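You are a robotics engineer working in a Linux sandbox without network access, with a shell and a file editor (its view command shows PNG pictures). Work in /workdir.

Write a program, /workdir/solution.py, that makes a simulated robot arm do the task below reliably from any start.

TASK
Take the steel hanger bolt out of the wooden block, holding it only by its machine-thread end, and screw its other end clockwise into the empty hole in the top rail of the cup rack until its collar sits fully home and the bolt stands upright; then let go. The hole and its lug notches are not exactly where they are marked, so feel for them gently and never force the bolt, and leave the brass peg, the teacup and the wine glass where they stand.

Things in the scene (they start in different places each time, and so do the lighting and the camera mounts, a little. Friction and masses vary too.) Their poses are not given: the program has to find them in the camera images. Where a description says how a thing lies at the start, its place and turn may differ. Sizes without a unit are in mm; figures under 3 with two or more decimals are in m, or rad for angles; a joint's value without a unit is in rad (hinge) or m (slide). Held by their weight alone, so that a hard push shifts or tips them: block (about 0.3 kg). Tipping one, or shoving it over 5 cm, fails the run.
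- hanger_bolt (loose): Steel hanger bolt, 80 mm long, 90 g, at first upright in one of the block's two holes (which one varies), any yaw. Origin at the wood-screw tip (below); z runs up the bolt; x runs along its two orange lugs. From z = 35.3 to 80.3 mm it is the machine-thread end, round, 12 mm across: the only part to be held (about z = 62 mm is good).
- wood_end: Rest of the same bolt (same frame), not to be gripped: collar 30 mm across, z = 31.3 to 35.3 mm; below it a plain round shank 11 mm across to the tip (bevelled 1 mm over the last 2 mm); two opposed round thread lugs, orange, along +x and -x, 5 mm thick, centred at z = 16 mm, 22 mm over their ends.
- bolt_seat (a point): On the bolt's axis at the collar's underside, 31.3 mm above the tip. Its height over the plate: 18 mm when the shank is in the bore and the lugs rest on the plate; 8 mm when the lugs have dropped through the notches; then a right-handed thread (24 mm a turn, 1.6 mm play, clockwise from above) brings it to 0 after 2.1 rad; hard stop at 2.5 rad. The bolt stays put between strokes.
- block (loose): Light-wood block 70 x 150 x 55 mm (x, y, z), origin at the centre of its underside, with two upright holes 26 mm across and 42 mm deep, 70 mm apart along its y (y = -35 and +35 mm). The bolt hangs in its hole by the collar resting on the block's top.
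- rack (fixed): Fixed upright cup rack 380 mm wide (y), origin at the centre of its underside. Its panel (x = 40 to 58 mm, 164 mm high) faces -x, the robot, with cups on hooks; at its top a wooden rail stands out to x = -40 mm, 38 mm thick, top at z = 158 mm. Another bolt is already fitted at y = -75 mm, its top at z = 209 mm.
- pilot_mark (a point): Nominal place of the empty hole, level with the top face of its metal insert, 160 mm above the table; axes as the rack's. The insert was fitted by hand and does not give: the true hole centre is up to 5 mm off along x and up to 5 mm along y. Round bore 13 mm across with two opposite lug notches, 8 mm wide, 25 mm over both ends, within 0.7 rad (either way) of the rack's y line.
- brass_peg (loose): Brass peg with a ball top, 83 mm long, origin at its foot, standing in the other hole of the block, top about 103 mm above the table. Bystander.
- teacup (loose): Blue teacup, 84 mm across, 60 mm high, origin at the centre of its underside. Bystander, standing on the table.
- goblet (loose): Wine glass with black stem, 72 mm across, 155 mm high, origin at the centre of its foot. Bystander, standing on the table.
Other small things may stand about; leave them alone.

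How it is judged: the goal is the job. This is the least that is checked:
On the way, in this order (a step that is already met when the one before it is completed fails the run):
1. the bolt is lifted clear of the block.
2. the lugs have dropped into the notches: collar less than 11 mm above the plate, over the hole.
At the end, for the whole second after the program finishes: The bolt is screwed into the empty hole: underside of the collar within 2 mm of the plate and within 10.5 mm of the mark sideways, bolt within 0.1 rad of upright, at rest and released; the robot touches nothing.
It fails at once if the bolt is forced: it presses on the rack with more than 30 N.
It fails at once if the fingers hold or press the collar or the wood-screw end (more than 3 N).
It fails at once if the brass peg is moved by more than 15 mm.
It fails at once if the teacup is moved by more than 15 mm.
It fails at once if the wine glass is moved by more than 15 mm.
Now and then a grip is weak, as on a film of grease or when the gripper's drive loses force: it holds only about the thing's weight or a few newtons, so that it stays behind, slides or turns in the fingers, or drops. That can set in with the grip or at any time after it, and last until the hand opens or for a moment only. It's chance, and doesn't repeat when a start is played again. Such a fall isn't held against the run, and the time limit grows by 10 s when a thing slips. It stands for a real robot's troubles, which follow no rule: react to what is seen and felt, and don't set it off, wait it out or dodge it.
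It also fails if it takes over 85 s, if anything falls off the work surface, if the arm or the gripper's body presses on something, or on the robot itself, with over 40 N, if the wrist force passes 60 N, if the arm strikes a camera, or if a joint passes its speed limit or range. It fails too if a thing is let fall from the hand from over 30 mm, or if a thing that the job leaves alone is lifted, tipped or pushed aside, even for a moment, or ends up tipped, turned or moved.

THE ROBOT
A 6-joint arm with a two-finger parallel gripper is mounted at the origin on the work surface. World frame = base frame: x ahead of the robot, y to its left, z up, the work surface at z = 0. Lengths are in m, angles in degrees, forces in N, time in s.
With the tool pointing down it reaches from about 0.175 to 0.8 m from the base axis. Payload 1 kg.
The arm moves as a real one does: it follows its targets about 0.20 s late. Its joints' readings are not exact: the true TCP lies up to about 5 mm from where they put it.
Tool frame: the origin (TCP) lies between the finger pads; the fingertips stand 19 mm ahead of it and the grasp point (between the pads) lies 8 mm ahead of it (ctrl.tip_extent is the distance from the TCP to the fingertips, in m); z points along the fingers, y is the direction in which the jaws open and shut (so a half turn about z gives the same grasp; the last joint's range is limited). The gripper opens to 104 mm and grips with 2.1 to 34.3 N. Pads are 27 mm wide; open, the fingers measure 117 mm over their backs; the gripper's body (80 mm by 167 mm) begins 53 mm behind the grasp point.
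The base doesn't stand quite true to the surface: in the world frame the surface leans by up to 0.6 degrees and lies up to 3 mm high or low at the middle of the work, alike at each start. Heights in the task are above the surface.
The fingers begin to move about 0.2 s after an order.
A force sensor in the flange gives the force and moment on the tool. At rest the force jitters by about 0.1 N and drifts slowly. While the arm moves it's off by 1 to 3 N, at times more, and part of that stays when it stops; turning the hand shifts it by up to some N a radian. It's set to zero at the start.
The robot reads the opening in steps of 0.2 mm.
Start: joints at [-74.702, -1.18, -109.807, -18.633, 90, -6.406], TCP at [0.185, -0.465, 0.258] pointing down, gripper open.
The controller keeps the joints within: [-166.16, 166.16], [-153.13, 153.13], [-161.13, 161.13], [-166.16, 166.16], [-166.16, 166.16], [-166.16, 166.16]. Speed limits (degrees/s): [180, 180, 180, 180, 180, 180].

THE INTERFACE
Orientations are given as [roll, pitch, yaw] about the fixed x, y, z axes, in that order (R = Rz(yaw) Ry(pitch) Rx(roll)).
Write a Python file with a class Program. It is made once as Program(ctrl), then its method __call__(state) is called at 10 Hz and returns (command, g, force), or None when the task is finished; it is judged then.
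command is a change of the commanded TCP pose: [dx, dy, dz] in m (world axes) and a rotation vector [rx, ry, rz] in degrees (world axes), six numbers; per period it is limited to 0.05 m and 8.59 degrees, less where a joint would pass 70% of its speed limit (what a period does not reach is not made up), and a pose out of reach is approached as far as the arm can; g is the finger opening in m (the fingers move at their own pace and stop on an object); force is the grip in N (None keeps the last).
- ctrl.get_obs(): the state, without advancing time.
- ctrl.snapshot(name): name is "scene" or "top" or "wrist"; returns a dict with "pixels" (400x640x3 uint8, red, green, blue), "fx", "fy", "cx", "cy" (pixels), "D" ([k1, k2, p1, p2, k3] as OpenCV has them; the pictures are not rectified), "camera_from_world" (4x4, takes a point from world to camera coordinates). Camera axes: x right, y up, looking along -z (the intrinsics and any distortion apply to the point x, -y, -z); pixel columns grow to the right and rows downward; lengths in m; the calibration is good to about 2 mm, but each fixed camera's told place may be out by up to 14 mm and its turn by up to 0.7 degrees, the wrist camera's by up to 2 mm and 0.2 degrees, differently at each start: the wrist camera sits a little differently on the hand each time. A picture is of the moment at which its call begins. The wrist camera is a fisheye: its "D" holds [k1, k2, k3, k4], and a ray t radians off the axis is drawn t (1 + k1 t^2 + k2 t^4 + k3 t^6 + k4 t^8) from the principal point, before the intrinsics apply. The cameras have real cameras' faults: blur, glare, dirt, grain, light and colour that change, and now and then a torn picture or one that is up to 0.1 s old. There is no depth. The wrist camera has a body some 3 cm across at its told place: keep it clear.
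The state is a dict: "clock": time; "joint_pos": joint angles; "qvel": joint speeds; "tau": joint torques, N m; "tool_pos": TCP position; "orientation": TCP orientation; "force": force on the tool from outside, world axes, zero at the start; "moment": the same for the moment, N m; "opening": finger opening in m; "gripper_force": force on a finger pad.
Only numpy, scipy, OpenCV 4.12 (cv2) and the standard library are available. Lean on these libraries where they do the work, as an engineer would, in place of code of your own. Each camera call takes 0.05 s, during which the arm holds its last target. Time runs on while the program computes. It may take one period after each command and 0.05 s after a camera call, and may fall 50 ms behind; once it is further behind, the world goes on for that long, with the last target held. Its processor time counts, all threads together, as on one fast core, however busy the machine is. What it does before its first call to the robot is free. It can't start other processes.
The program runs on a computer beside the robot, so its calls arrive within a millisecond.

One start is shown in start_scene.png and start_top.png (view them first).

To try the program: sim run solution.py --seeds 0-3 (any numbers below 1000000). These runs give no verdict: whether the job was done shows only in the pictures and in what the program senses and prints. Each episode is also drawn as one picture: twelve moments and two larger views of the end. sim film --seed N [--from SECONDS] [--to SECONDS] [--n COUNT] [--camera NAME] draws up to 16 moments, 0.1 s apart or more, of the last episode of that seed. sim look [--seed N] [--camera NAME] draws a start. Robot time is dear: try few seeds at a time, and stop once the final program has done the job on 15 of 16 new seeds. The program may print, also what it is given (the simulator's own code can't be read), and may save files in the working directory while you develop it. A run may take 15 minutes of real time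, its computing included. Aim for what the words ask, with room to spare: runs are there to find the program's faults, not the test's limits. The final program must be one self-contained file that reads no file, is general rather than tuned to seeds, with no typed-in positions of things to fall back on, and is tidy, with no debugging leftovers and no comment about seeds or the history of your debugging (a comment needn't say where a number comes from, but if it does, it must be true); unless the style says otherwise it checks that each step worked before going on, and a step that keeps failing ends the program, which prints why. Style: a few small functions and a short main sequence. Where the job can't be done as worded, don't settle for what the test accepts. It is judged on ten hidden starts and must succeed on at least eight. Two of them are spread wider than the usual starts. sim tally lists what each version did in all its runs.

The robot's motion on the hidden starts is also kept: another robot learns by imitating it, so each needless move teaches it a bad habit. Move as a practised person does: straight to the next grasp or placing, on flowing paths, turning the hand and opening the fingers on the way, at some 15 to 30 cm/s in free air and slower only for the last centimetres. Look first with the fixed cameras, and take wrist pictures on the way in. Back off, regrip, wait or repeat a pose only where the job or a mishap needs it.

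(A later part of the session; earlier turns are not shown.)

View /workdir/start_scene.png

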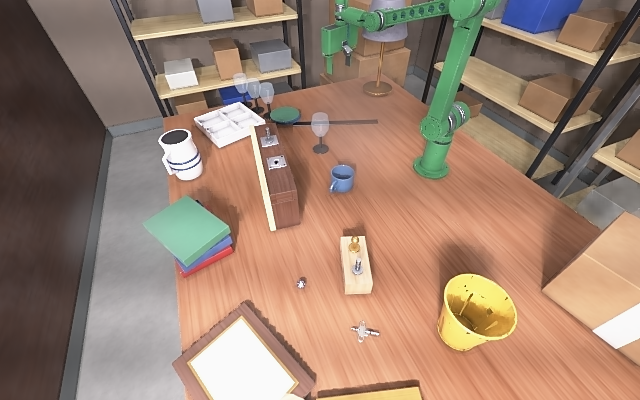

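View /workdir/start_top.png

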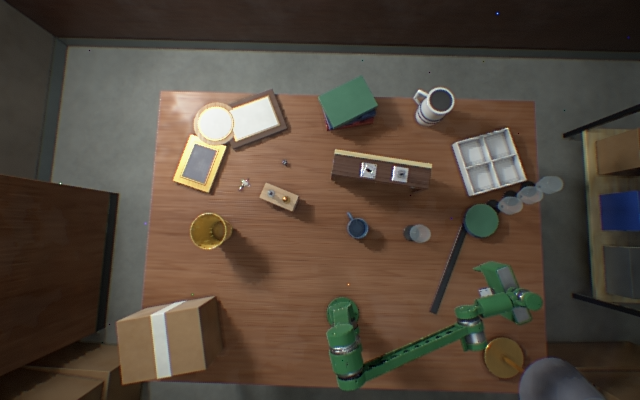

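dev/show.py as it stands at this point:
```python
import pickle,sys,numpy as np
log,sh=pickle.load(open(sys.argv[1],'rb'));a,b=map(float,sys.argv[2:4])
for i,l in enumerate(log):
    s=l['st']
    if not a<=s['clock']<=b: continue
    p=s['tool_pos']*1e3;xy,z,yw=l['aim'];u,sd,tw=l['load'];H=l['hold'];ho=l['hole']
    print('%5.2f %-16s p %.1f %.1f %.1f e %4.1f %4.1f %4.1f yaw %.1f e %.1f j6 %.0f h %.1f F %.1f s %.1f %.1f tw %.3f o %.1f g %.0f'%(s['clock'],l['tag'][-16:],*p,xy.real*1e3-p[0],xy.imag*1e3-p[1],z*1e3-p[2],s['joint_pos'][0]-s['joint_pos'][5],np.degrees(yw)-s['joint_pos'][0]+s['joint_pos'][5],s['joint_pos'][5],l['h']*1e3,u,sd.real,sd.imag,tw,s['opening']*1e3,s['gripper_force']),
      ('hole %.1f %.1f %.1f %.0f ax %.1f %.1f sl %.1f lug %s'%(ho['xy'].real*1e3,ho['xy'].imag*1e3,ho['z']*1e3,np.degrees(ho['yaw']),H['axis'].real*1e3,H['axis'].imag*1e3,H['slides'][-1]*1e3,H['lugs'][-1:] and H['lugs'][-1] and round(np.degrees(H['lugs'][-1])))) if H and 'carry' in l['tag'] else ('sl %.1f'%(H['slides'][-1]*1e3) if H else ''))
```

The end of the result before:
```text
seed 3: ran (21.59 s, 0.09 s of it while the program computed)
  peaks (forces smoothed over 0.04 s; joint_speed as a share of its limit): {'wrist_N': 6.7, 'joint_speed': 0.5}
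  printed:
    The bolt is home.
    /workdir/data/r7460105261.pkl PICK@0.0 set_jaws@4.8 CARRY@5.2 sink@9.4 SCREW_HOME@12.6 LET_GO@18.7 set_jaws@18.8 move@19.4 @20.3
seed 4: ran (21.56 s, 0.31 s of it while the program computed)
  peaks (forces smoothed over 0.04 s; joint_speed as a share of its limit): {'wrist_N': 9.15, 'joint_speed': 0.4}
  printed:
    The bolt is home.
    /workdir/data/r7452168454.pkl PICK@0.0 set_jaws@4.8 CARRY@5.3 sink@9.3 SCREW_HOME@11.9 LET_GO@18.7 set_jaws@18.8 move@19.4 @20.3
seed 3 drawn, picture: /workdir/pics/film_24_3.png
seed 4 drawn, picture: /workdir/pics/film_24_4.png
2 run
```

```bash
cd /workdir; python3 dev/show.py data/r7460105261.pkl 2.5 20
```

```bash
cd /workdir; python3 dev/show.py data/r7452168454.pkl 7.5 19.5
```

View /workdir/pics/film_24_3.png

```text
 2.59 pick             p 343.4 70.0 256.2 e 23.4 75.7  1.8 yaw 63.3 e -0.3 j6 -61 h nan F 0.0 s 0.0 0.0 tw 0.000 o 42.0 g 0 
 2.69 pick             p 350.9 95.7 256.4 e 23.5 75.9  1.6 yaw 63.2 e -0.2 j6 -57 h nan F 0.0 s 0.0 0.0 tw 0.000 o 42.0 g 0 
 2.79 pick             p 358.5 121.4 256.6 e 23.7 76.0  1.4 yaw 63.1 e -0.1 j6 -53 h nan F 0.0 s 0.0 0.0 tw 0.000 o 42.0 g 0 
 2.89 pick             p 366.1 147.2 256.7 e 23.8 76.2  1.3 yaw 63.1 e -0.1 j6 -49 h nan F 0.0 s 0.0 0.0 tw 0.000 o 42.0 g 0 
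 2.99 pick             p 373.7 173.0 256.9 e 26.3 89.6  1.1 yaw 63.1 e -0.1 j6 -46 h nan F 0.0 s 0.0 0.0 tw 0.000 o 42.0 g 0 
 3.14 pick             p 383.8 208.3 256.8 e 25.7 90.7  1.2 yaw 63.1 e -0.1 j6 -42 h nan F 0.0 s 0.0 0.0 tw 0.000 o 42.0 g 0 
 3.29 pick             p 394.4 243.7 257.1 e 22.0 81.8 -15.3 yaw 62.9 e 0.1 j6 -38 h nan F 0.0 s 0.0 0.0 tw 0.000 o 42.0 g 0 
 3.44 pick             p 403.5 281.1 256.8 e 16.9 61.2 -42.0 yaw 63.1 e -0.1 j6 -35 h nan F 0.0 s 0.0 0.0 tw 0.000 o 42.0 g 0 
 3.59 pick             p 411.0 311.6 246.4 e 10.9 37.1 -58.6 yaw 63.1 e -0.1 j6 -32 h nan F 0.0 s 0.0 0.0 tw 0.000 o 42.0 g 0 
 3.74 pick             p 416.0 332.9 224.7 e  6.8 15.9 -61.8 yaw 63.1 e -0.1 j6 -30 h nan F 0.0 s 0.0 0.0 tw 0.000 o 42.0 g 0 
 3.89 pick             p 419.5 345.1 200.6 e  3.5  3.6 -64.7 yaw 63.1 e -0.1 j6 -30 h nan F 0.0 s 0.0 0.0 tw 0.000 o 42.0 g 0 
 4.04 pick             p 421.0 349.1 175.0 e  2.1 -0.3 -61.9 yaw 63.1 e -0.1 j6 -29 h nan F 0.0 s 0.0 0.0 tw 0.000 o 42.0 g 0 
 4.19 pick             p 421.6 350.0 148.7 e  1.7 -1.2 -48.5 yaw 63.1 e -0.1 j6 -29 h nan F 0.0 s 0.0 0.0 tw 0.000 o 42.0 g 0 
 4.34 pick             p 421.7 350.0 124.8 e  2.0 -1.3 -26.9 yaw 63.1 e -0.1 j6 -29 h nan F -0.3 s -0.0 0.0 tw 0.009 o 42.0 g 0 
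 4.49 pick             p 421.7 350.0 108.2 e  1.9 -1.3 -10.2 yaw 63.1 e -0.1 j6 -29 h nan F 0.5 s -0.0 -0.0 tw 0.010 o 42.0 g 0 
 4.59 pick             p 422.2 350.2 102.5 e  1.5 -1.4 -4.6 yaw 63.1 e -0.1 j6 -29 h nan F 0.6 s 0.0 0.0 tw 0.006 o 42.0 g 0 
 4.69 pick             p 422.6 350.1 99.7 e  1.1 -1.4 -1.8 yaw 63.1 e -0.1 j6 -29 h nan F 0.1 s 0.0 -0.0 tw 0.004 o 42.0 g 0 
 4.79 pick.set_jaws    p 423.0 349.9 98.6 e  0.7 -1.1 -0.6 yaw 63.1 e -0.1 j6 -29 h nan F 0.3 s 0.0 0.1 tw 0.007 o 42.0 g 0 
 4.94 pick.set_jaws    p 423.4 349.5 97.9 e  0.3 -0.8  0.0 yaw 63.0 e -0.0 j6 -29 h nan F 0.1 s -0.1 0.0 tw 0.013 o 35.9 g 0 
 5.04 pick.set_jaws    p 423.8 349.1 97.8 e -0.1 -0.3  0.2 yaw 63.0 e -0.0 j6 -29 h nan F -0.0 s -0.0 0.0 tw -0.003 o 11.4 g 22 
 5.14 pick.set_jaws    p 423.8 349.0 97.7 e -0.1 -0.2  0.2 yaw 63.0 e -0.0 j6 -29 h nan F 0.6 s 0.0 -0.0 tw 0.012 o 11.2 g 30 
 5.24 carry            p 423.8 349.0 97.7 e -0.1 -0.2  7.5 yaw 63.0 e -0.0 j6 -29 h -103.1 F 0.6 s -0.1 -0.2 tw 0.006 o 11.2 g 30 hole 635.4 -138.4 160.0 94 ax 0.2 0.0 sl 0.0 lug []
 5.34 carry            p 423.8 349.0 97.7 e -0.1 -0.2 17.5 yaw 63.0 e -0.0 j6 -29 h -103.1 F 0.6 s 0.0 0.0 tw 0.012 o 11.2 g 30 hole 635.4 -138.4 160.0 94 ax 0.2 0.0 sl 0.0 lug []
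 5.44 carry            p 422.2 348.5 98.2 e  1.5  0.3 26.9 yaw 63.0 e -0.0 j6 -29 h -102.5 F -1.0 s -0.1 0.2 tw 0.014 o 11.2 g 30 hole 635.4 -138.4 160.0 94 ax 0.2 0.0 sl 0.0 lug []
 5.54 carry            p 421.9 348.3 104.5 e  1.7  0.4 37.8 yaw 63.0 e -0.0 j6 -29 h -96.3 F -2.3 s -0.0 0.1 tw -0.002 o 11.2 g 30 hole 635.4 -138.4 160.0 94 ax 0.2 0.0 sl 0.0 lug []
 5.64 carry            p 422.6 348.8 114.7 e  1.0 -0.0 49.7 yaw 63.0 e -0.0 j6 -29 h -86.1 F -1.3 s -0.0 0.1 tw 0.013 o 11.2 g 30 hole 635.4 -138.4 160.0 94 ax 0.2 0.0 sl 0.0 lug []
 5.74 carry            p 423.0 348.9 127.7 e  0.7 -0.1 58.6 yaw 63.0 e -0.0 j6 -29 h -73.0 F -0.9 s 0.1 0.0 tw -0.007 o 11.2 g 30 hole 635.4 -138.4 160.0 94 ax 0.2 0.0 sl 0.0 lug []
 5.84 carry            p 423.2 349.1 145.0 e  0.5 -0.3 74.3 yaw 63.0 e -0.0 j6 -29 h -55.8 F -1.5 s -0.1 0.0 tw 0.007 o 11.2 g 30 hole 635.4 -138.4 160.0 94 ax 0.2 0.5 sl -1.9 lug 12
 5.99 carry            p 423.7 349.4 173.2 e  6.4 -15.5 75.6 yaw 63.0 e 6.2 j6 -29 h -27.6 F -1.5 s -0.0 0.1 tw 0.007 o 11.2 g 30 hole 635.4 -138.4 160.0 94 ax 0.2 0.4 sl -1.9 lug 15
 6.14 carry            p 424.0 349.0 203.3 e 19.1 -44.8 64.9 yaw 63.4 e 13.8 j6 -30 h 2.5 F -0.7 s -0.0 0.2 tw -0.003 o 11.2 g 30 hole 635.4 -138.4 160.0 94 ax 0.2 0.5 sl -2.0 lug 7
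 6.29 carry            p 428.4 339.5 233.3 e 30.9 -72.5 43.7 yaw 67.3 e 17.9 j6 -35 h 32.6 F -0.5 s -0.1 0.3 tw -0.008 o 11.2 g 30 hole 635.4 -138.4 160.0 94 ax 0.2 0.6 sl -1.9 lug 10
 6.44 carry            p 438.5 316.7 256.6 e 36.9 -86.7 20.5 yaw 74.0 e 19.2 j6 -44 h 55.8 F -1.1 s -0.2 0.5 tw 0.008 o 11.2 g 30 hole 635.4 -138.4 160.0 94 ax 0.2 0.7 sl -1.7 lug 10
 6.59 carry            p 453.4 283.1 270.1 e 38.2 -90.3  6.9 yaw 81.6 e 19.6 j6 -56 h 69.4 F 1.0 s 0.0 0.2 tw 0.004 o 11.2 g 30 hole 635.4 -138.4 160.0 94 ax 0.2 0.7 sl -1.8 lug 10
 6.74 carry            p 470.2 246.8 276.3 e 37.6 -91.1  0.8 yaw 89.3 e 16.3 j6 -68 h 75.5 F -0.6 s 0.0 -0.1 tw 0.023 o 11.2 g 30 hole 635.4 -138.4 160.0 94 ax 0.2 0.7 sl -1.7 lug 10
 6.89 carry            p 485.9 210.4 277.4 e 38.1 -91.9 -0.4 yaw 97.2 e 8.8 j6 -80 h 76.7 F -2.5 s 0.1 -0.0 tw 0.019 o 11.2 g 30 hole 635.4 -138.4 160.0 94 ax 0.2 0.7 sl -1.7 lug 10
 7.04 carry            p 501.2 172.0 277.2 e 39.0 -90.5 -0.1 yaw 102.8 e 3.1 j6 -90 h 76.4 F -1.5 s -0.1 -0.1 tw 0.014 o 11.2 g 30 hole 635.4 -138.4 160.0 94 ax 0.2 0.7 sl -1.7 lug 13
 7.19 carry            p 517.1 134.7 277.3 e 39.3 -90.4 -0.3 yaw 105.1 e 0.8 j6 -96 h 76.6 F -1.4 s -0.0 -0.1 tw 0.013 o 11.2 g 30 hole 635.4 -138.4 160.0 94 ax 0.2 0.6 sl -1.6 lug 12
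 7.34 carry            p 532.7 100.1 277.4 e 39.9 -92.9 -0.3 yaw 105.9 e -0.1 j6 -101 h 76.6 F -0.8 s -0.0 0.1 tw 0.007 o 11.2 g 30 hole 635.4 -138.4 160.0 94 ax 0.2 0.5 sl -1.7 lug 12
 7.49 carry            p 549.1 61.0 277.5 e 39.6 -90.9 -0.4 yaw 105.9 e -0.0 j6 -105 h 76.7 F -0.3 s -0.0 -0.0 tw 0.018 o 11.2 g 30 hole 635.4 -138.4 160.0 94 ax 0.2 0.5 sl -1.7 lug 10
 7.64 carry            p 565.2 23.9 277.5 e 39.7 -91.0 -0.5 yaw 105.9 e -0.0 j6 -109 h 76.8 F -0.8 s -0.1 -0.0 tw 0.016 o 11.2 g 30 hole 635.4 -138.4 160.0 94 ax 0.2 0.5 sl -1.6 lug 12
 7.79 carry            p 581.2 -11.2 277.6 e 37.6 -88.0 -0.6 yaw 106.0 e -0.2 j6 -113 h 76.9 F -0.1 s -0.1 -0.0 tw 0.008 o 11.2 g 30 hole 635.4 -138.4 160.0 94 ax 0.2 0.5 sl -1.6 lug 9
 7.94 carry            p 597.2 -50.0 277.7 e 27.1 -71.1 -5.6 yaw 105.9 e -4.9 j6 -116 h 75.1 F -0.4 s -0.1 -0.1 tw 0.022 o 11.2 g 30 hole 627.1 -134.5 161.8 89 ax 0.2 0.5 sl -1.7 lug 10
 8.09 carry            p 611.2 -85.0 277.6 e 16.6 -48.8 -16.9 yaw 105.5 e -3.2 j6 -119 h 76.5 F -0.6 s -0.0 -0.1 tw 0.021 o 11.2 g 30 hole 627.8 -135.6 160.4 95 ax 0.2 0.5 sl -1.9 lug 12
 8.24 carry            p 619.7 -111.1 274.1 e  9.2 -25.7 -20.7 yaw 102.8 e 3.7 j6 -118 h 73.6 F -0.5 s -0.0 -0.1 tw 0.013 o 11.2 g 30 hole 628.4 -136.7 159.8 95 ax 0.2 0.5 sl 4.7 lug 12
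 8.39 carry            p 624.8 -127.0 264.8 e  4.8 -10.8 -13.3 yaw 102.3 e 4.3 j6 -119 h 65.1 F -0.2 s 0.1 -0.1 tw -0.003 o 11.2 g 30 hole 629.0 -137.7 158.9 95 ax 0.2 0.5 sl -1.5 lug 12
 8.54 carry            p 627.7 -133.9 257.0 e  2.1 -4.7 -5.7 yaw 104.8 e -2.4 j6 -122 h 57.4 F -0.9 s 0.0 -0.1 tw 0.019 o 11.2 g 30 hole 629.2 -138.5 158.9 91 ax 0.2 0.5 sl -1.5 lug 12
 8.69 carry            p 629.3 -136.4 253.6 e  0.5 -2.3 -2.7 yaw 106.1 e -3.9 j6 -123 h 54.0 F -0.4 s 0.0 0.1 tw 0.030 o 11.2 g 30 hole 629.2 -138.5 158.9 90 ax 0.2 0.5 sl -1.4 lug 12
 8.84 carry            p 630.0 -136.9 252.1 e -0.2 -1.7 -14.1 yaw 104.0 e -2.1 j6 -121 h 51.2 F -0.8 s 0.0 -0.0 tw 0.021 o 11.2 g 30 hole 629.2 -138.5 160.2 90 ax 0.2 0.5 sl -1.4 lug 12
 8.99 carry            p 630.7 -135.9 251.3 e -1.0 -2.8 -10.0 yaw 102.8 e -3.2 j6 -120 h 50.4 F -0.2 s -0.0 -0.0 tw 0.004 o 11.2 g 30 hole 629.1 -138.5 160.2 88 ax 0.2 0.5 sl -1.5 lug 12
 9.14 carry            p 629.9 -136.7 242.7 e -0.2 -1.8 -7.0 yaw 102.1 e -2.5 j6 -119 h 42.3 F -0.9 s -0.0 0.1 tw 0.009 o 11.2 g 30 hole 629.2 -138.4 159.6 88 ax 0.2 0.5 sl -1.3 lug 12
 9.29 carry            p 629.8 -137.7 240.7 e  0.1 -1.0 -5.0 yaw 100.5 e 1.2 j6 -118 h 40.3 F -0.3 s 0.0 0.0 tw 0.023 o 11.2 g 30 hole 629.4 -138.5 159.6 90 ax 0.2 0.5 sl -1.4 lug 12
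 9.44 find_bore.sink   p 629.7 -138.0 237.4 e  0.3 -0.6 -3.0 yaw 99.9 e 1.9 j6 -117 h 37.4 F 0.0 s 0.0 0.0 tw 0.000 o 11.2 g 30 sl -1.5
 9.59 find_bore.sink   p 629.8 -138.2 235.6 e  0.2 -0.5 -3.0 yaw 101.0 e 0.8 j6 -118 h 35.6 F 0.4 s 0.0 -0.1 tw 0.011 o 11.2 g 30 sl -1.5
 9.69 find_bore.sink   p 629.9 -138.2 234.9 e  0.1 -0.4 -3.0 yaw 101.5 e 0.3 j6 -119 h 34.9 F 0.6 s 0.0 -0.1 tw 0.010 o 11.2 g 30 sl -1.5
 9.79 find_bore.sink   p 629.9 -138.2 233.6 e  0.1 -0.4 -3.0 yaw 101.7 e 0.1 j6 -119 h 33.6 F 0.1 s -0.0 -0.1 tw 0.016 o 11.2 g 30 sl -1.5
 9.89 find_bore.sink   p 629.8 -138.2 232.3 e  0.1 -0.4 -3.0 yaw 101.8 e 0.0 j6 -119 h 32.3 F 0.4 s 0.0 -0.1 tw -0.006 o 11.2 g 30 sl -1.5
 9.99 find_bore.sink   p 629.9 -138.3 231.2 e  0.1 -0.4 -3.0 yaw 101.8 e 0.0 j6 -119 h 31.2 F 0.3 s 0.0 -0.1 tw 0.006 o 11.2 g 30 sl -1.5
10.09 find_bore.sink   p 629.9 -138.3 230.0 e  0.1 -0.4 -3.0 yaw 101.8 e -0.0 j6 -119 h 30.0 F 0.0 s 0.0 -0.1 tw -0.002 o 11.2 g 30 sl -1.5
10.19 find_bore.sink   p 629.9 -138.3 228.8 e  0.1 -0.4 -3.0 yaw 101.8 e -0.0 j6 -119 h 28.8 F 0.2 s 0.0 -0.1 tw -0.005 o 11.2 g 30 sl -1.5
10.29 find_bore.sink   p 629.9 -138.3 227.6 e  0.1 -0.4 -3.0 yaw 101.8 e -0.0 j6 -119 h 27.6 F 0.2 s -0.0 -0.1 tw -0.002 o 11.2 g 30 sl -1.5
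10.39 find_bore.sink   p 629.9 -138.3 226.5 e  0.1 -0.4 -3.0 yaw 101.8 e -0.0 j6 -119 h 26.4 F -0.6 s -0.0 -0.1 tw -0.006 o 11.2 g 30 sl -1.5
10.49 find_bore.sink   p 629.9 -138.3 225.3 e  0.1 -0.4 -3.0 yaw 101.8 e -0.0 j6 -119 h 25.3 F 0.6 s -0.0 -0.1 tw 0.002 o 11.2 g 30 sl -1.5
10.59 find_bore.sink   p 629.9 -138.3 224.1 e  0.1 -0.4 -3.0 yaw 101.8 e -0.0 j6 -119 h 24.1 F -0.0 s -0.0 -0.1 tw 0.007 o 11.2 g 30 sl -1.5
10.69 find_bore.sink   p 629.9 -138.3 222.9 e  0.1 -0.4 -3.0 yaw 101.8 e -0.0 j6 -119 h 22.9 F -0.3 s 0.0 -0.1 tw -0.005 o 11.2 g 30 sl -1.5
10.79 find_bore.sink   p 629.9 -138.3 221.7 e  0.1 -0.4 -3.0 yaw 101.8 e -0.0 j6 -119 h 21.7 F 0.0 s 0.0 -0.0 tw 0.001 o 11.4 g 17 sl -1.5
10.89 find_bore.sink   p 629.9 -138.3 220.5 e  0.1 -0.4 -3.0 yaw 101.8 e -0.0 j6 -119 h 20.5 F 0.2 s 0.0 -0.1 tw 0.001 o 11.4 g 16 sl -1.5
10.99 find_bore.sink   p 629.9 -138.3 219.3 e  0.1 -0.4 -3.0 yaw 101.8 e -0.0 j6 -119 h 19.3 F 0.2 s 0.0 -0.2 tw -0.003 o 11.4 g 16 sl -1.5
11.09 find_bore.sink   p 629.9 -138.3 218.2 e  0.1 -0.4 -3.0 yaw 101.8 e -0.0 j6 -119 h 18.1 F -0.2 s -0.0 -0.1 tw -0.002 o 11.4 g 16 sl -1.5
11.19 find_bore.sink   p 629.9 -138.3 217.0 e  0.1 -0.4 -3.0 yaw 101.8 e -0.0 j6 -119 h 16.9 F 0.2 s -0.0 -0.1 tw -0.019 o 11.4 g 16 sl -1.5
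11.29 find_bore.sink   p 629.9 -138.3 215.8 e  0.1 -0.4 -3.0 yaw 101.8 e -0.0 j6 -119 h 15.8 F -0.5 s -0.0 -0.1 tw -0.000 o 11.4 g 16 sl -1.5
11.39 find_bore.sink   p 629.9 -138.3 214.6 e  0.1 -0.4 -3.0 yaw 101.8 e -0.0 j6 -119 h 14.6 F 0.0 s 0.0 -0.1 tw 0.002 o 11.4 g 16 sl -1.5
11.49 find_bore.sink   p 630.1 -138.3 213.9 e -0.2 -0.3 -3.0 yaw 101.8 e 0.0 j6 -119 h 13.9 F 0.5 s -0.1 -0.0 tw -0.001 o 11.4 g 16 sl -1.5
11.59 find_bore.sink   p 630.4 -138.5 213.5 e -0.4 -0.2 -3.0 yaw 101.7 e 0.0 j6 -119 h 13.5 F 2.1 s -0.3 -0.1 tw -0.007 o 11.4 g 16 sl -1.5
11.69 find_bore.sink   p 630.1 -138.4 212.0 e -0.2 -0.3 -3.0 yaw 101.7 e 0.0 j6 -119 h 12.0 F 1.5 s -0.1 -0.1 tw -0.064 o 11.2 g 30 sl -1.5
11.79 find_bore.sink   p 630.1 -138.6 211.4 e -0.2 -0.1 -3.0 yaw 101.7 e 0.1 j6 -119 h 11.4 F 2.7 s -0.6 -0.0 tw -0.114 o 11.2 g 30 sl -1.5
11.89 find_bore.sink   p 630.3 -138.7 211.1 e -0.4  0.0 -3.0 yaw 101.7 e 0.1 j6 -119 h 11.0 F 4.4 s -1.8 0.4 tw -0.119 o 11.2 g 30 sl -1.5
11.99 find_bore.sink   p 630.3 -138.8 210.6 e -0.6  0.2 -3.0 yaw 101.7 e 0.0 j6 -119 h 10.5 F 5.5 s -2.1 0.5 tw -0.148 o 11.2 g 30 sl -1.5
12.09 find_bore.sink   p 630.2 -138.8 209.7 e -0.7  0.3 -3.0 yaw 101.8 e 0.0 j6 -119 h 9.7 F 5.5 s -1.6 0.3 tw -0.139 o 11.2 g 30 sl -1.5
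12.19 find_bore.sink   p 629.2 -138.0 206.2 e  0.4 -0.6 -1.5 yaw 101.9 e -0.1 j6 -119 h 6.2 F 0.4 s 1.0 -0.6 tw 0.002 o 11.2 g 30 sl -1.5
12.29 find_bore.sink   p 629.0 -138.5 204.9 e  0.7 -0.1 -2.2 yaw 102.0 e -0.2 j6 -119 h 4.9 F 0.6 s 0.9 -0.5 tw 0.004 o 11.2 g 30 sl -1.5
12.39 find_bore.sink   p 629.1 -138.8 204.5 e  0.5  0.2 -3.0 yaw 101.9 e -0.1 j6 -119 h 4.4 F 2.3 s -0.0 -0.1 tw 0.003 o 11.2 g 30 sl -1.5
12.49 find_bore.sink   p 629.5 -138.9 204.3 e  0.1  0.3 -3.0 yaw 101.9 e -0.1 j6 -119 h 4.3 F 3.6 s -1.0 0.1 tw 0.009 o 11.2 g 30 sl -1.5
12.59 screw_home       p 630.1 -138.8 204.2 e -0.5  0.2 -3.0 yaw 101.9 e -6.1 j6 -119 h 4.1 F 5.1 s -1.6 0.0 tw 0.001 o 11.2 g 30 sl -1.5
12.69 screw_home       p 630.4 -139.0 204.1 e -1.0  0.3 -3.0 yaw 101.5 e -11.7 j6 -119 h 4.0 F 7.2 s -1.6 0.3 tw 0.013 o 11.2 g 30 sl -1.5
12.79 screw_home       p 630.5 -138.9 204.0 e -1.3  0.2 -3.0 yaw 98.9 e -15.2 j6 -116 h 4.0 F 7.9 s -1.4 0.1 tw 0.015 o 11.2 g 30 sl -1.5
12.89 screw_home       p 630.6 -139.0 204.0 e -1.4  0.2 -3.0 yaw 94.5 e -16.7 j6 -112 h 4.0 F 6.3 s -1.4 0.1 tw 0.002 o 11.2 g 30 sl -1.5
12.99 screw_home       p 630.7 -139.1 204.0 e -1.5  0.2 -3.0 yaw 89.1 e -17.3 j6 -106 h 4.0 F 7.0 s -0.7 0.1 tw 0.008 o 11.2 g 30 sl -1.5
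13.09 screw_home       p 630.8 -138.8 204.0 e -1.7 -0.1 -3.0 yaw 83.4 e -17.6 j6 -101 h 4.0 F 6.0 s 0.8 -0.4 tw -0.004 o 11.2 g 30 sl -1.5
13.19 screw_home       p 630.8 -138.8 203.8 e -1.7 -0.1 -3.0 yaw 77.4 e -17.6 j6 -95 h 3.8 F 4.9 s 1.0 -0.5 tw -0.020 o 11.2 g 30 sl -1.5
13.29 screw_home       p 630.6 -138.9 203.6 e -1.5 -0.1 -3.0 yaw 71.2 e -17.4 j6 -89 h 3.6 F 4.4 s 0.8 -0.4 tw -0.002 o 11.2 g 30 sl -1.5
13.39 screw_home       p 630.5 -139.0 203.3 e -1.4  0.0 -3.0 yaw 65.2 e -17.4 j6 -83 h 3.3 F 5.3 s 0.8 -0.4 tw -0.009 o 11.2 g 30 sl -1.5
13.49 screw_home       p 630.4 -139.3 203.0 e -1.4  0.2 -3.0 yaw 59.2 e -17.4 j6 -77 h 3.0 F 4.5 s 1.1 -0.3 tw -0.024 o 11.2 g 30 sl -1.5
13.59 screw_home       p 630.2 -139.6 202.7 e -1.2  0.6 -3.0 yaw 53.1 e -17.3 j6 -71 h 2.6 F 2.4 s 1.2 -0.4 tw -0.025 o 11.2 g 30 sl -1.5
13.69 screw_home       p 630.2 -139.8 202.3 e -1.1  0.7 -3.0 yaw 47.1 e -17.3 j6 -65 h 2.3 F 4.4 s 1.9 -0.7 tw -0.020 o 11.2 g 30 sl -1.5
13.79 screw_home       p 630.2 -140.2 201.8 e -0.9  1.0 -3.0 yaw 41.2 e -13.4 j6 -59 h 1.8 F 5.1 s 2.6 -0.7 tw -0.002 o 11.2 g 30 sl -1.5
13.89 screw_home       p 630.2 -140.3 201.4 e -0.7  1.0 -3.0 yaw 35.4 e -9.6 j6 -53 h 1.4 F 3.5 s 2.7 -0.8 tw -0.015 o 11.2 g 30 sl -1.5
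13.99 screw_home       p 630.4 -140.3 201.1 e -0.7  1.0 -3.0 yaw 31.0 e -7.2 j6 -49 h 1.1 F 4.1 s 2.6 -0.8 tw -0.026 o 11.2 g 30 sl -1.5
14.09 screw_home       p 630.5 -140.4 200.8 e -0.7  1.0 -3.0 yaw 28.0 e -6.2 j6 -46 h 0.8 F 4.1 s 2.0 -0.6 tw -0.026 o 11.2 g 30 sl -1.5
14.19 screw_home       p 630.7 -140.5 200.6 e -0.8  1.1 -3.0 yaw 25.6 e -5.8 j6 -43 h 0.6 F 5.6 s 1.7 -0.5 tw -0.027 o 11.2 g 30 sl -1.5
14.29 screw_home       p 630.8 -140.5 200.5 e -0.8  1.1 -3.0 yaw 23.4 e -5.6 j6 -41 h 0.4 F 5.5 s 1.3 -0.5 tw -0.030 o 11.2 g 30 sl -1.5
14.39 screw_home       p 630.9 -140.5 200.3 e -0.9  1.1 -3.0 yaw 21.4 e -5.6 j6 -39 h 0.3 F 6.7 s 1.2 -0.5 tw -0.032 o 11.2 g 30 sl -1.5
14.49 screw_home       p 631.0 -140.6 200.2 e -1.0  1.1 -3.0 yaw 19.3 e -5.6 j6 -37 h 0.1 F 6.1 s 1.0 -0.3 tw -0.008 o 11.2 g 30 sl -1.5
14.59 screw_home       p 631.0 -140.6 200.0 e -1.0  1.1 -3.0 yaw 17.3 e -5.6 j6 -35 h 0.0 F 6.7 s 1.0 -0.4 tw -0.012 o 11.2 g 30 sl -1.5
14.69 screw_home       p 631.0 -140.6 199.9 e -1.0  1.1 -3.0 yaw 15.4 e -5.6 j6 -33 h -0.1 F 5.9 s 0.9 -0.3 tw -0.020 o 11.2 g 30 sl -1.5
14.79 screw_home       p 631.1 -140.5 199.8 e -1.1  1.0 -3.0 yaw 13.4 e -5.6 j6 -31 h -0.2 F 6.0 s 0.9 -0.6 tw -0.019 o 11.2 g 30 sl -1.5
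14.89 screw_home       p 631.1 -140.6 199.6 e -1.1  1.1 -3.0 yaw 11.4 e -5.6 j6 -29 h -0.4 F 6.4 s 0.9 -0.3 tw -0.032 o 11.2 g 30 sl -1.5
14.99 screw_home       p 631.1 -140.6 199.5 e -1.1  1.1 -3.0 yaw 9.4 e -5.6 j6 -27 h -0.5 F 5.7 s 0.8 -0.4 tw -0.023 o 11.2 g 30 sl -1.5
15.09 screw_home       p 631.2 -140.6 199.4 e -1.1  1.2 -3.0 yaw 7.4 e -5.6 j6 -25 h -0.6 F 5.6 s 0.9 -0.5 tw -0.034 o 11.2 g 30 sl -1.5
15.19 screw_home       p 631.2 -140.7 199.3 e -1.1  1.2 -3.0 yaw 5.4 e -5.6 j6 -23 h -0.7 F 6.3 s 0.9 -0.5 tw -0.027 o 11.2 g 30 sl -1.5
15.29 screw_home       p 631.2 -140.7 199.1 e -1.2  1.2 -3.0 yaw 3.4 e -5.6 j6 -21 h -0.9 F 5.9 s 0.8 -0.5 tw -0.032 o 11.2 g 30 sl -1.5
15.39 screw_home       p 631.2 -140.7 199.0 e -1.2  1.3 -3.0 yaw 1.4 e -5.6 j6 -19 h -1.0 F 5.6 s 0.7 -0.4 tw -0.025 o 11.2 g 30 sl -1.5
15.49 screw_home       p 631.2 -140.8 198.9 e -1.2  1.3 -3.0 yaw -0.6 e -5.6 j6 -17 h -1.1 F 5.2 s 0.7 -0.3 tw -0.024 o 11.2 g 30 sl -1.5
15.59 screw_home       p 631.2 -140.8 198.8 e -1.2  1.3 -3.0 yaw -2.6 e -5.6 j6 -15 h -1.3 F 5.7 s 0.9 -0.4 tw -0.017 o 11.2 g 30 sl -1.5
15.69 screw_home       p 631.2 -140.9 198.6 e -1.2  1.4 -3.0 yaw -4.6 e -5.6 j6 -13 h -1.4 F 5.4 s 1.0 -0.4 tw -0.021 o 11.2 g 30 sl -1.5
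15.79 screw_home       p 631.2 -140.9 198.5 e -1.2  1.4 -3.0 yaw -6.6 e -5.6 j6 -11 h -1.5 F 5.8 s 1.0 -0.4 tw -0.032 o 11.2 g 30 sl -1.5
15.89 screw_home       p 631.2 -141.0 198.4 e -1.1  1.5 -3.0 yaw -8.6 e -5.6 j6 -9 h -1.7 F 5.4 s 1.0 -0.5 tw -0.027 o 11.2 g 30 sl -1.5
15.99 screw_home       p 631.2 -141.0 198.2 e -1.1  1.5 -3.0 yaw -10.6 e -5.6 j6 -7 h -1.8 F 5.2 s 0.9 -0.5 tw -0.021 o 11.2 g 30 sl -1.5
16.09 screw_home       p 631.2 -141.1 198.1 e -1.1  1.6 -3.0 yaw -12.7 e -5.6 j6 -5 h -1.9 F 4.5 s 0.9 -0.4 tw -0.021 o 11.2 g 30 sl -1.5
16.19 screw_home       p 631.2 -141.1 198.0 e -1.1  1.7 -3.0 yaw -14.7 e -5.6 j6 -3 h -2.0 F 5.9 s 1.0 -0.4 tw -0.026 o 11.2 g 30 sl -1.5
16.29 screw_home       p 631.2 -141.2 197.8 e -1.1  1.7 -3.0 yaw -16.7 e -5.5 j6 -1 h -2.2 F 6.1 s 1.0 -0.4 tw -0.024 o 11.2 g 30 sl -1.5
16.39 screw_home       p 631.2 -141.3 197.7 e -1.1  1.8 -3.0 yaw -18.7 e -5.5 j6 1 h -2.3 F 6.2 s 0.9 -0.4 tw -0.025 o 11.2 g 30 sl -1.5
16.49 screw_home       p 631.2 -141.3 197.6 e -1.1  1.9 -3.0 yaw -20.7 e -5.5 j6 3 h -2.4 F 5.1 s 0.9 -0.4 tw -0.018 o 11.2 g 30 sl -1.5
16.59 screw_home       p 631.1 -141.4 197.4 e -1.0  1.9 -3.0 yaw -22.7 e -5.5 j6 5 h -2.6 F 5.1 s 0.9 -0.4 tw -0.032 o 11.2 g 30 sl -1.5
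16.69 screw_home       p 631.1 -141.4 197.3 e -1.0  2.0 -3.0 yaw -24.7 e -5.5 j6 7 h -2.7 F 5.5 s 0.9 -0.4 tw -0.029 o 11.2 g 30 sl -1.5
16.79 screw_home       p 631.1 -141.5 197.2 e -1.0  2.1 -3.0 yaw -26.7 e -5.5 j6 9 h -2.8 F 5.3 s 0.8 -0.3 tw -0.037 o 11.2 g 30 sl -1.5
16.89 screw_home       p 631.1 -141.6 197.1 e -1.0  2.2 -3.0 yaw -28.7 e -5.5 j6 11 h -3.0 F 5.4 s 0.8 -0.4 tw -0.033 o 11.2 g 30 sl -1.5
16.99 screw_home       p 631.1 -141.6 196.9 e -1.0  2.2 -3.0 yaw -30.7 e -5.5 j6 13 h -3.1 F 5.8 s 0.9 -0.3 tw -0.026 o 11.2 g 30 sl -1.5
17.09 screw_home       p 631.1 -141.7 196.8 e -1.0  2.3 -3.0 yaw -32.7 e -5.5 j6 15 h -3.2 F 6.4 s 1.0 -0.3 tw -0.012 o 11.2 g 30 sl -1.5
17.19 screw_home       p 631.1 -141.8 196.7 e -1.0  2.4 -3.0 yaw -34.7 e -5.5 j6 17 h -3.3 F 6.0 s 0.8 -0.4 tw -0.005 o 11.2 g 30 sl -1.5
17.29 screw_home       p 631.1 -141.9 196.7 e -1.0  2.5 -3.0 yaw -36.4 e -5.8 j6 19 h -3.4 F 5.9 s 0.7 -0.7 tw -0.019 o 11.2 g 30 sl -1.5
17.39 screw_home       p 631.1 -142.0 196.6 e -1.0  2.6 -3.0 yaw -38.4 e -5.8 j6 21 h -3.4 F 6.2 s 0.5 -0.8 tw -0.005 o 11.2 g 30 sl -1.5
17.49 screw_home       p 631.1 -142.1 196.6 e -0.9  2.7 -3.0 yaw -40.4 e -5.8 j6 23 h -3.4 F 5.3 s 0.3 -0.8 tw -0.002 o 11.2 g 30 sl -1.5
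17.59 screw_home       p 631.1 -142.2 196.6 e -0.9  2.8 -3.0 yaw -42.4 e -5.8 j6 25 h -3.4 F 6.2 s 0.2 -1.0 tw 0.005 o 11.2 g 30 sl -1.5
17.69 screw_home       p 631.1 -142.2 196.6 e -0.9  2.8 -3.0 yaw -44.4 e -5.8 j6 27 h -3.5 F 6.8 s 0.2 -1.0 tw 0.012 o 11.2 g 30 sl -1.5
17.79 screw_home       p 631.1 -142.2 196.6 e -0.9  2.8 -3.0 yaw -46.4 e -5.8 j6 29 h -3.5 F 6.4 s 0.3 -0.9 tw 0.019 o 11.2 g 30 sl -1.5
17.89 screw_home       p 631.1 -142.2 196.6 e -0.9  2.8 -3.0 yaw -48.4 e -5.8 j6 31 h -3.5 F 6.3 s 0.3 -1.0 tw 0.042 o 11.2 g 30 sl -1.5
17.99 screw_home       p 631.1 -142.3 196.5 e -0.9  2.8 -3.0 yaw -50.4 e -5.8 j6 33 h -3.5 F 6.0 s 0.3 -1.1 tw 0.069 o 11.2 g 30 sl -1.5
18.09 screw_home       p 631.1 -142.3 196.5 e -0.9  2.8 -3.0 yaw -52.4 e -3.9 j6 35 h -3.5 F 6.7 s 0.2 -1.1 tw 0.116 o 11.2 g 30 sl -1.5
18.19 screw_home       p 631.1 -142.3 196.5 e -0.9  2.8 -3.0 yaw -54.2 e -2.0 j6 37 h -3.5 F 6.3 s 0.2 -1.3 tw 0.171 o 11.2 g 30 sl -1.5
18.29 screw_home       p 631.0 -142.4 196.5 e -0.9  2.8 -3.0 yaw -55.3 e -0.9 j6 38 h -3.5 F 6.7 s 0.2 -1.4 tw 0.212 o 11.2 g 30 sl -1.5
18.39 screw_home       p 631.0 -142.4 196.5 e -0.9  2.8 -3.0 yaw -55.8 e -0.4 j6 38 h -3.5 F 6.7 s 0.2 -1.3 tw 0.210 o 11.2 g 30 sl -1.5
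18.49 screw_home       p 631.0 -142.4 196.5 e -0.9  2.7 -3.0 yaw -56.0 e -0.2 j6 38 h -3.5 F 6.4 s 0.1 -1.2 tw 0.205 o 11.2 g 30 sl -1.5
18.59 screw_home       p 631.1 -142.5 196.5 e -0.9  2.7 -3.0 yaw -56.1 e -0.1 j6 39 h -3.5 F 6.5 s 0.1 -1.2 tw 0.226 o 11.2 g 30 sl -1.5
18.69 let_go           p 631.1 -142.5 196.5 e  0.0  0.0  0.0 yaw -56.1 e 0.0 j6 39 h -3.5 F 6.3 s -0.0 -1.1 tw 0.227 o 11.2 g 30 sl -1.5
18.79 let_go.set_jaws  p 631.1 -142.5 196.5 e -0.0  0.0  0.0 yaw -56.2 e 0.0 j6 39 h -3.6 F 6.5 s -0.0 -0.9 tw 0.217 o 11.2 g 30 sl -1.5
18.89 let_go.set_jaws  p 631.0 -142.6 196.5 e  0.0  0.1 -0.0 yaw -56.2 e 0.0 j6 39 h -3.5 F 5.5 s 0.8 -0.3 tw 0.208 o 11.2 g 30 sl -1.5
18.99 let_go.set_jaws  p 631.0 -142.6 196.5 e  0.0  0.1 -0.0 yaw -56.1 e -0.0 j6 38 h -3.5 F 4.9 s 1.1 -0.6 tw 0.181 o 11.2 g 30 sl -1.5
19.09 let_go.set_jaws  p 629.9 -141.6 193.7 e  1.1 -0.8  2.7 yaw -56.2 e 0.1 j6 39 h -6.3 F 0.5 s 0.2 -0.0 tw 0.004 o 29.0 g 0 sl -1.5
19.19 let_go.set_jaws  p 630.1 -140.7 193.6 e  0.9 -1.7  2.8 yaw -56.1 e -0.1 j6 39 h -6.4 F 0.7 s 0.2 -0.1 tw -0.018 o 40.4 g 0 sl -1.5
19.29 let_go.set_jaws  p 630.3 -140.0 193.6 e  0.8 -2.4  2.8 yaw -56.0 e -0.1 j6 39 h -6.4 F 1.0 s 0.1 -0.1 tw -0.015 o 41.8 g 0 sl -1.5
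19.39 let_go.move      p 630.3 -140.6 193.9 e  0.7 -1.9  9.8 yaw -56.1 e -0.1 j6 39 h -6.2 F 0.9 s 0.1 -0.1 tw -0.011 o 42.0 g 0 sl -1.5
19.49 let_go.move      p 630.5 -141.3 194.4 e  0.5 -1.2 23.6 yaw -56.1 e -0.1 j6 39 h -5.6 F 0.4 s 0.2 -0.1 tw -0.021 o 42.0 g 0 sl -1.5
19.59 let_go.move      p 630.3 -141.6 196.9 e  0.7 -0.9 36.4 yaw -56.1 e -0.0 j6 39 h -3.1 F -0.1 s 0.1 -0.2 tw -0.024 o 42.0 g 0 sl -1.5
19.69 let_go.move      p 630.7 -141.9 206.2 e  0.4 -0.6 37.8 yaw -56.1 e -0.0 j6 39 h 6.2 F 0.8 s 0.1 -0.1 tw -0.002 o 42.0 g 0 sl -1.5
19.79 let_go.move      p 631.2 -142.1 219.7 e -0.2 -0.3 30.6 yaw -56.1 e -0.0 j6 39 h 19.6 F 0.2 s 0.0 -0.1 tw -0.014 o 42.0 g 0 sl -1.5
19.89 let_go.move      p 631.4 -142.2 232.3 e -0.4 -0.2 19.2 yaw -56.1 e -0.0 j6 39 h 32.3 F 0.8 s 0.2 -0.0 tw -0.010 o 42.0 g 0 sl -1.5
19.99 let_go.move      p 631.4 -142.2 241.9 e -0.3 -0.3  9.6 yaw -56.1 e -0.0 j6 39 h 41.9 F 0.9 s 0.1 -0.1 tw -0.019 o 42.0 g 0 sl -1.5
```

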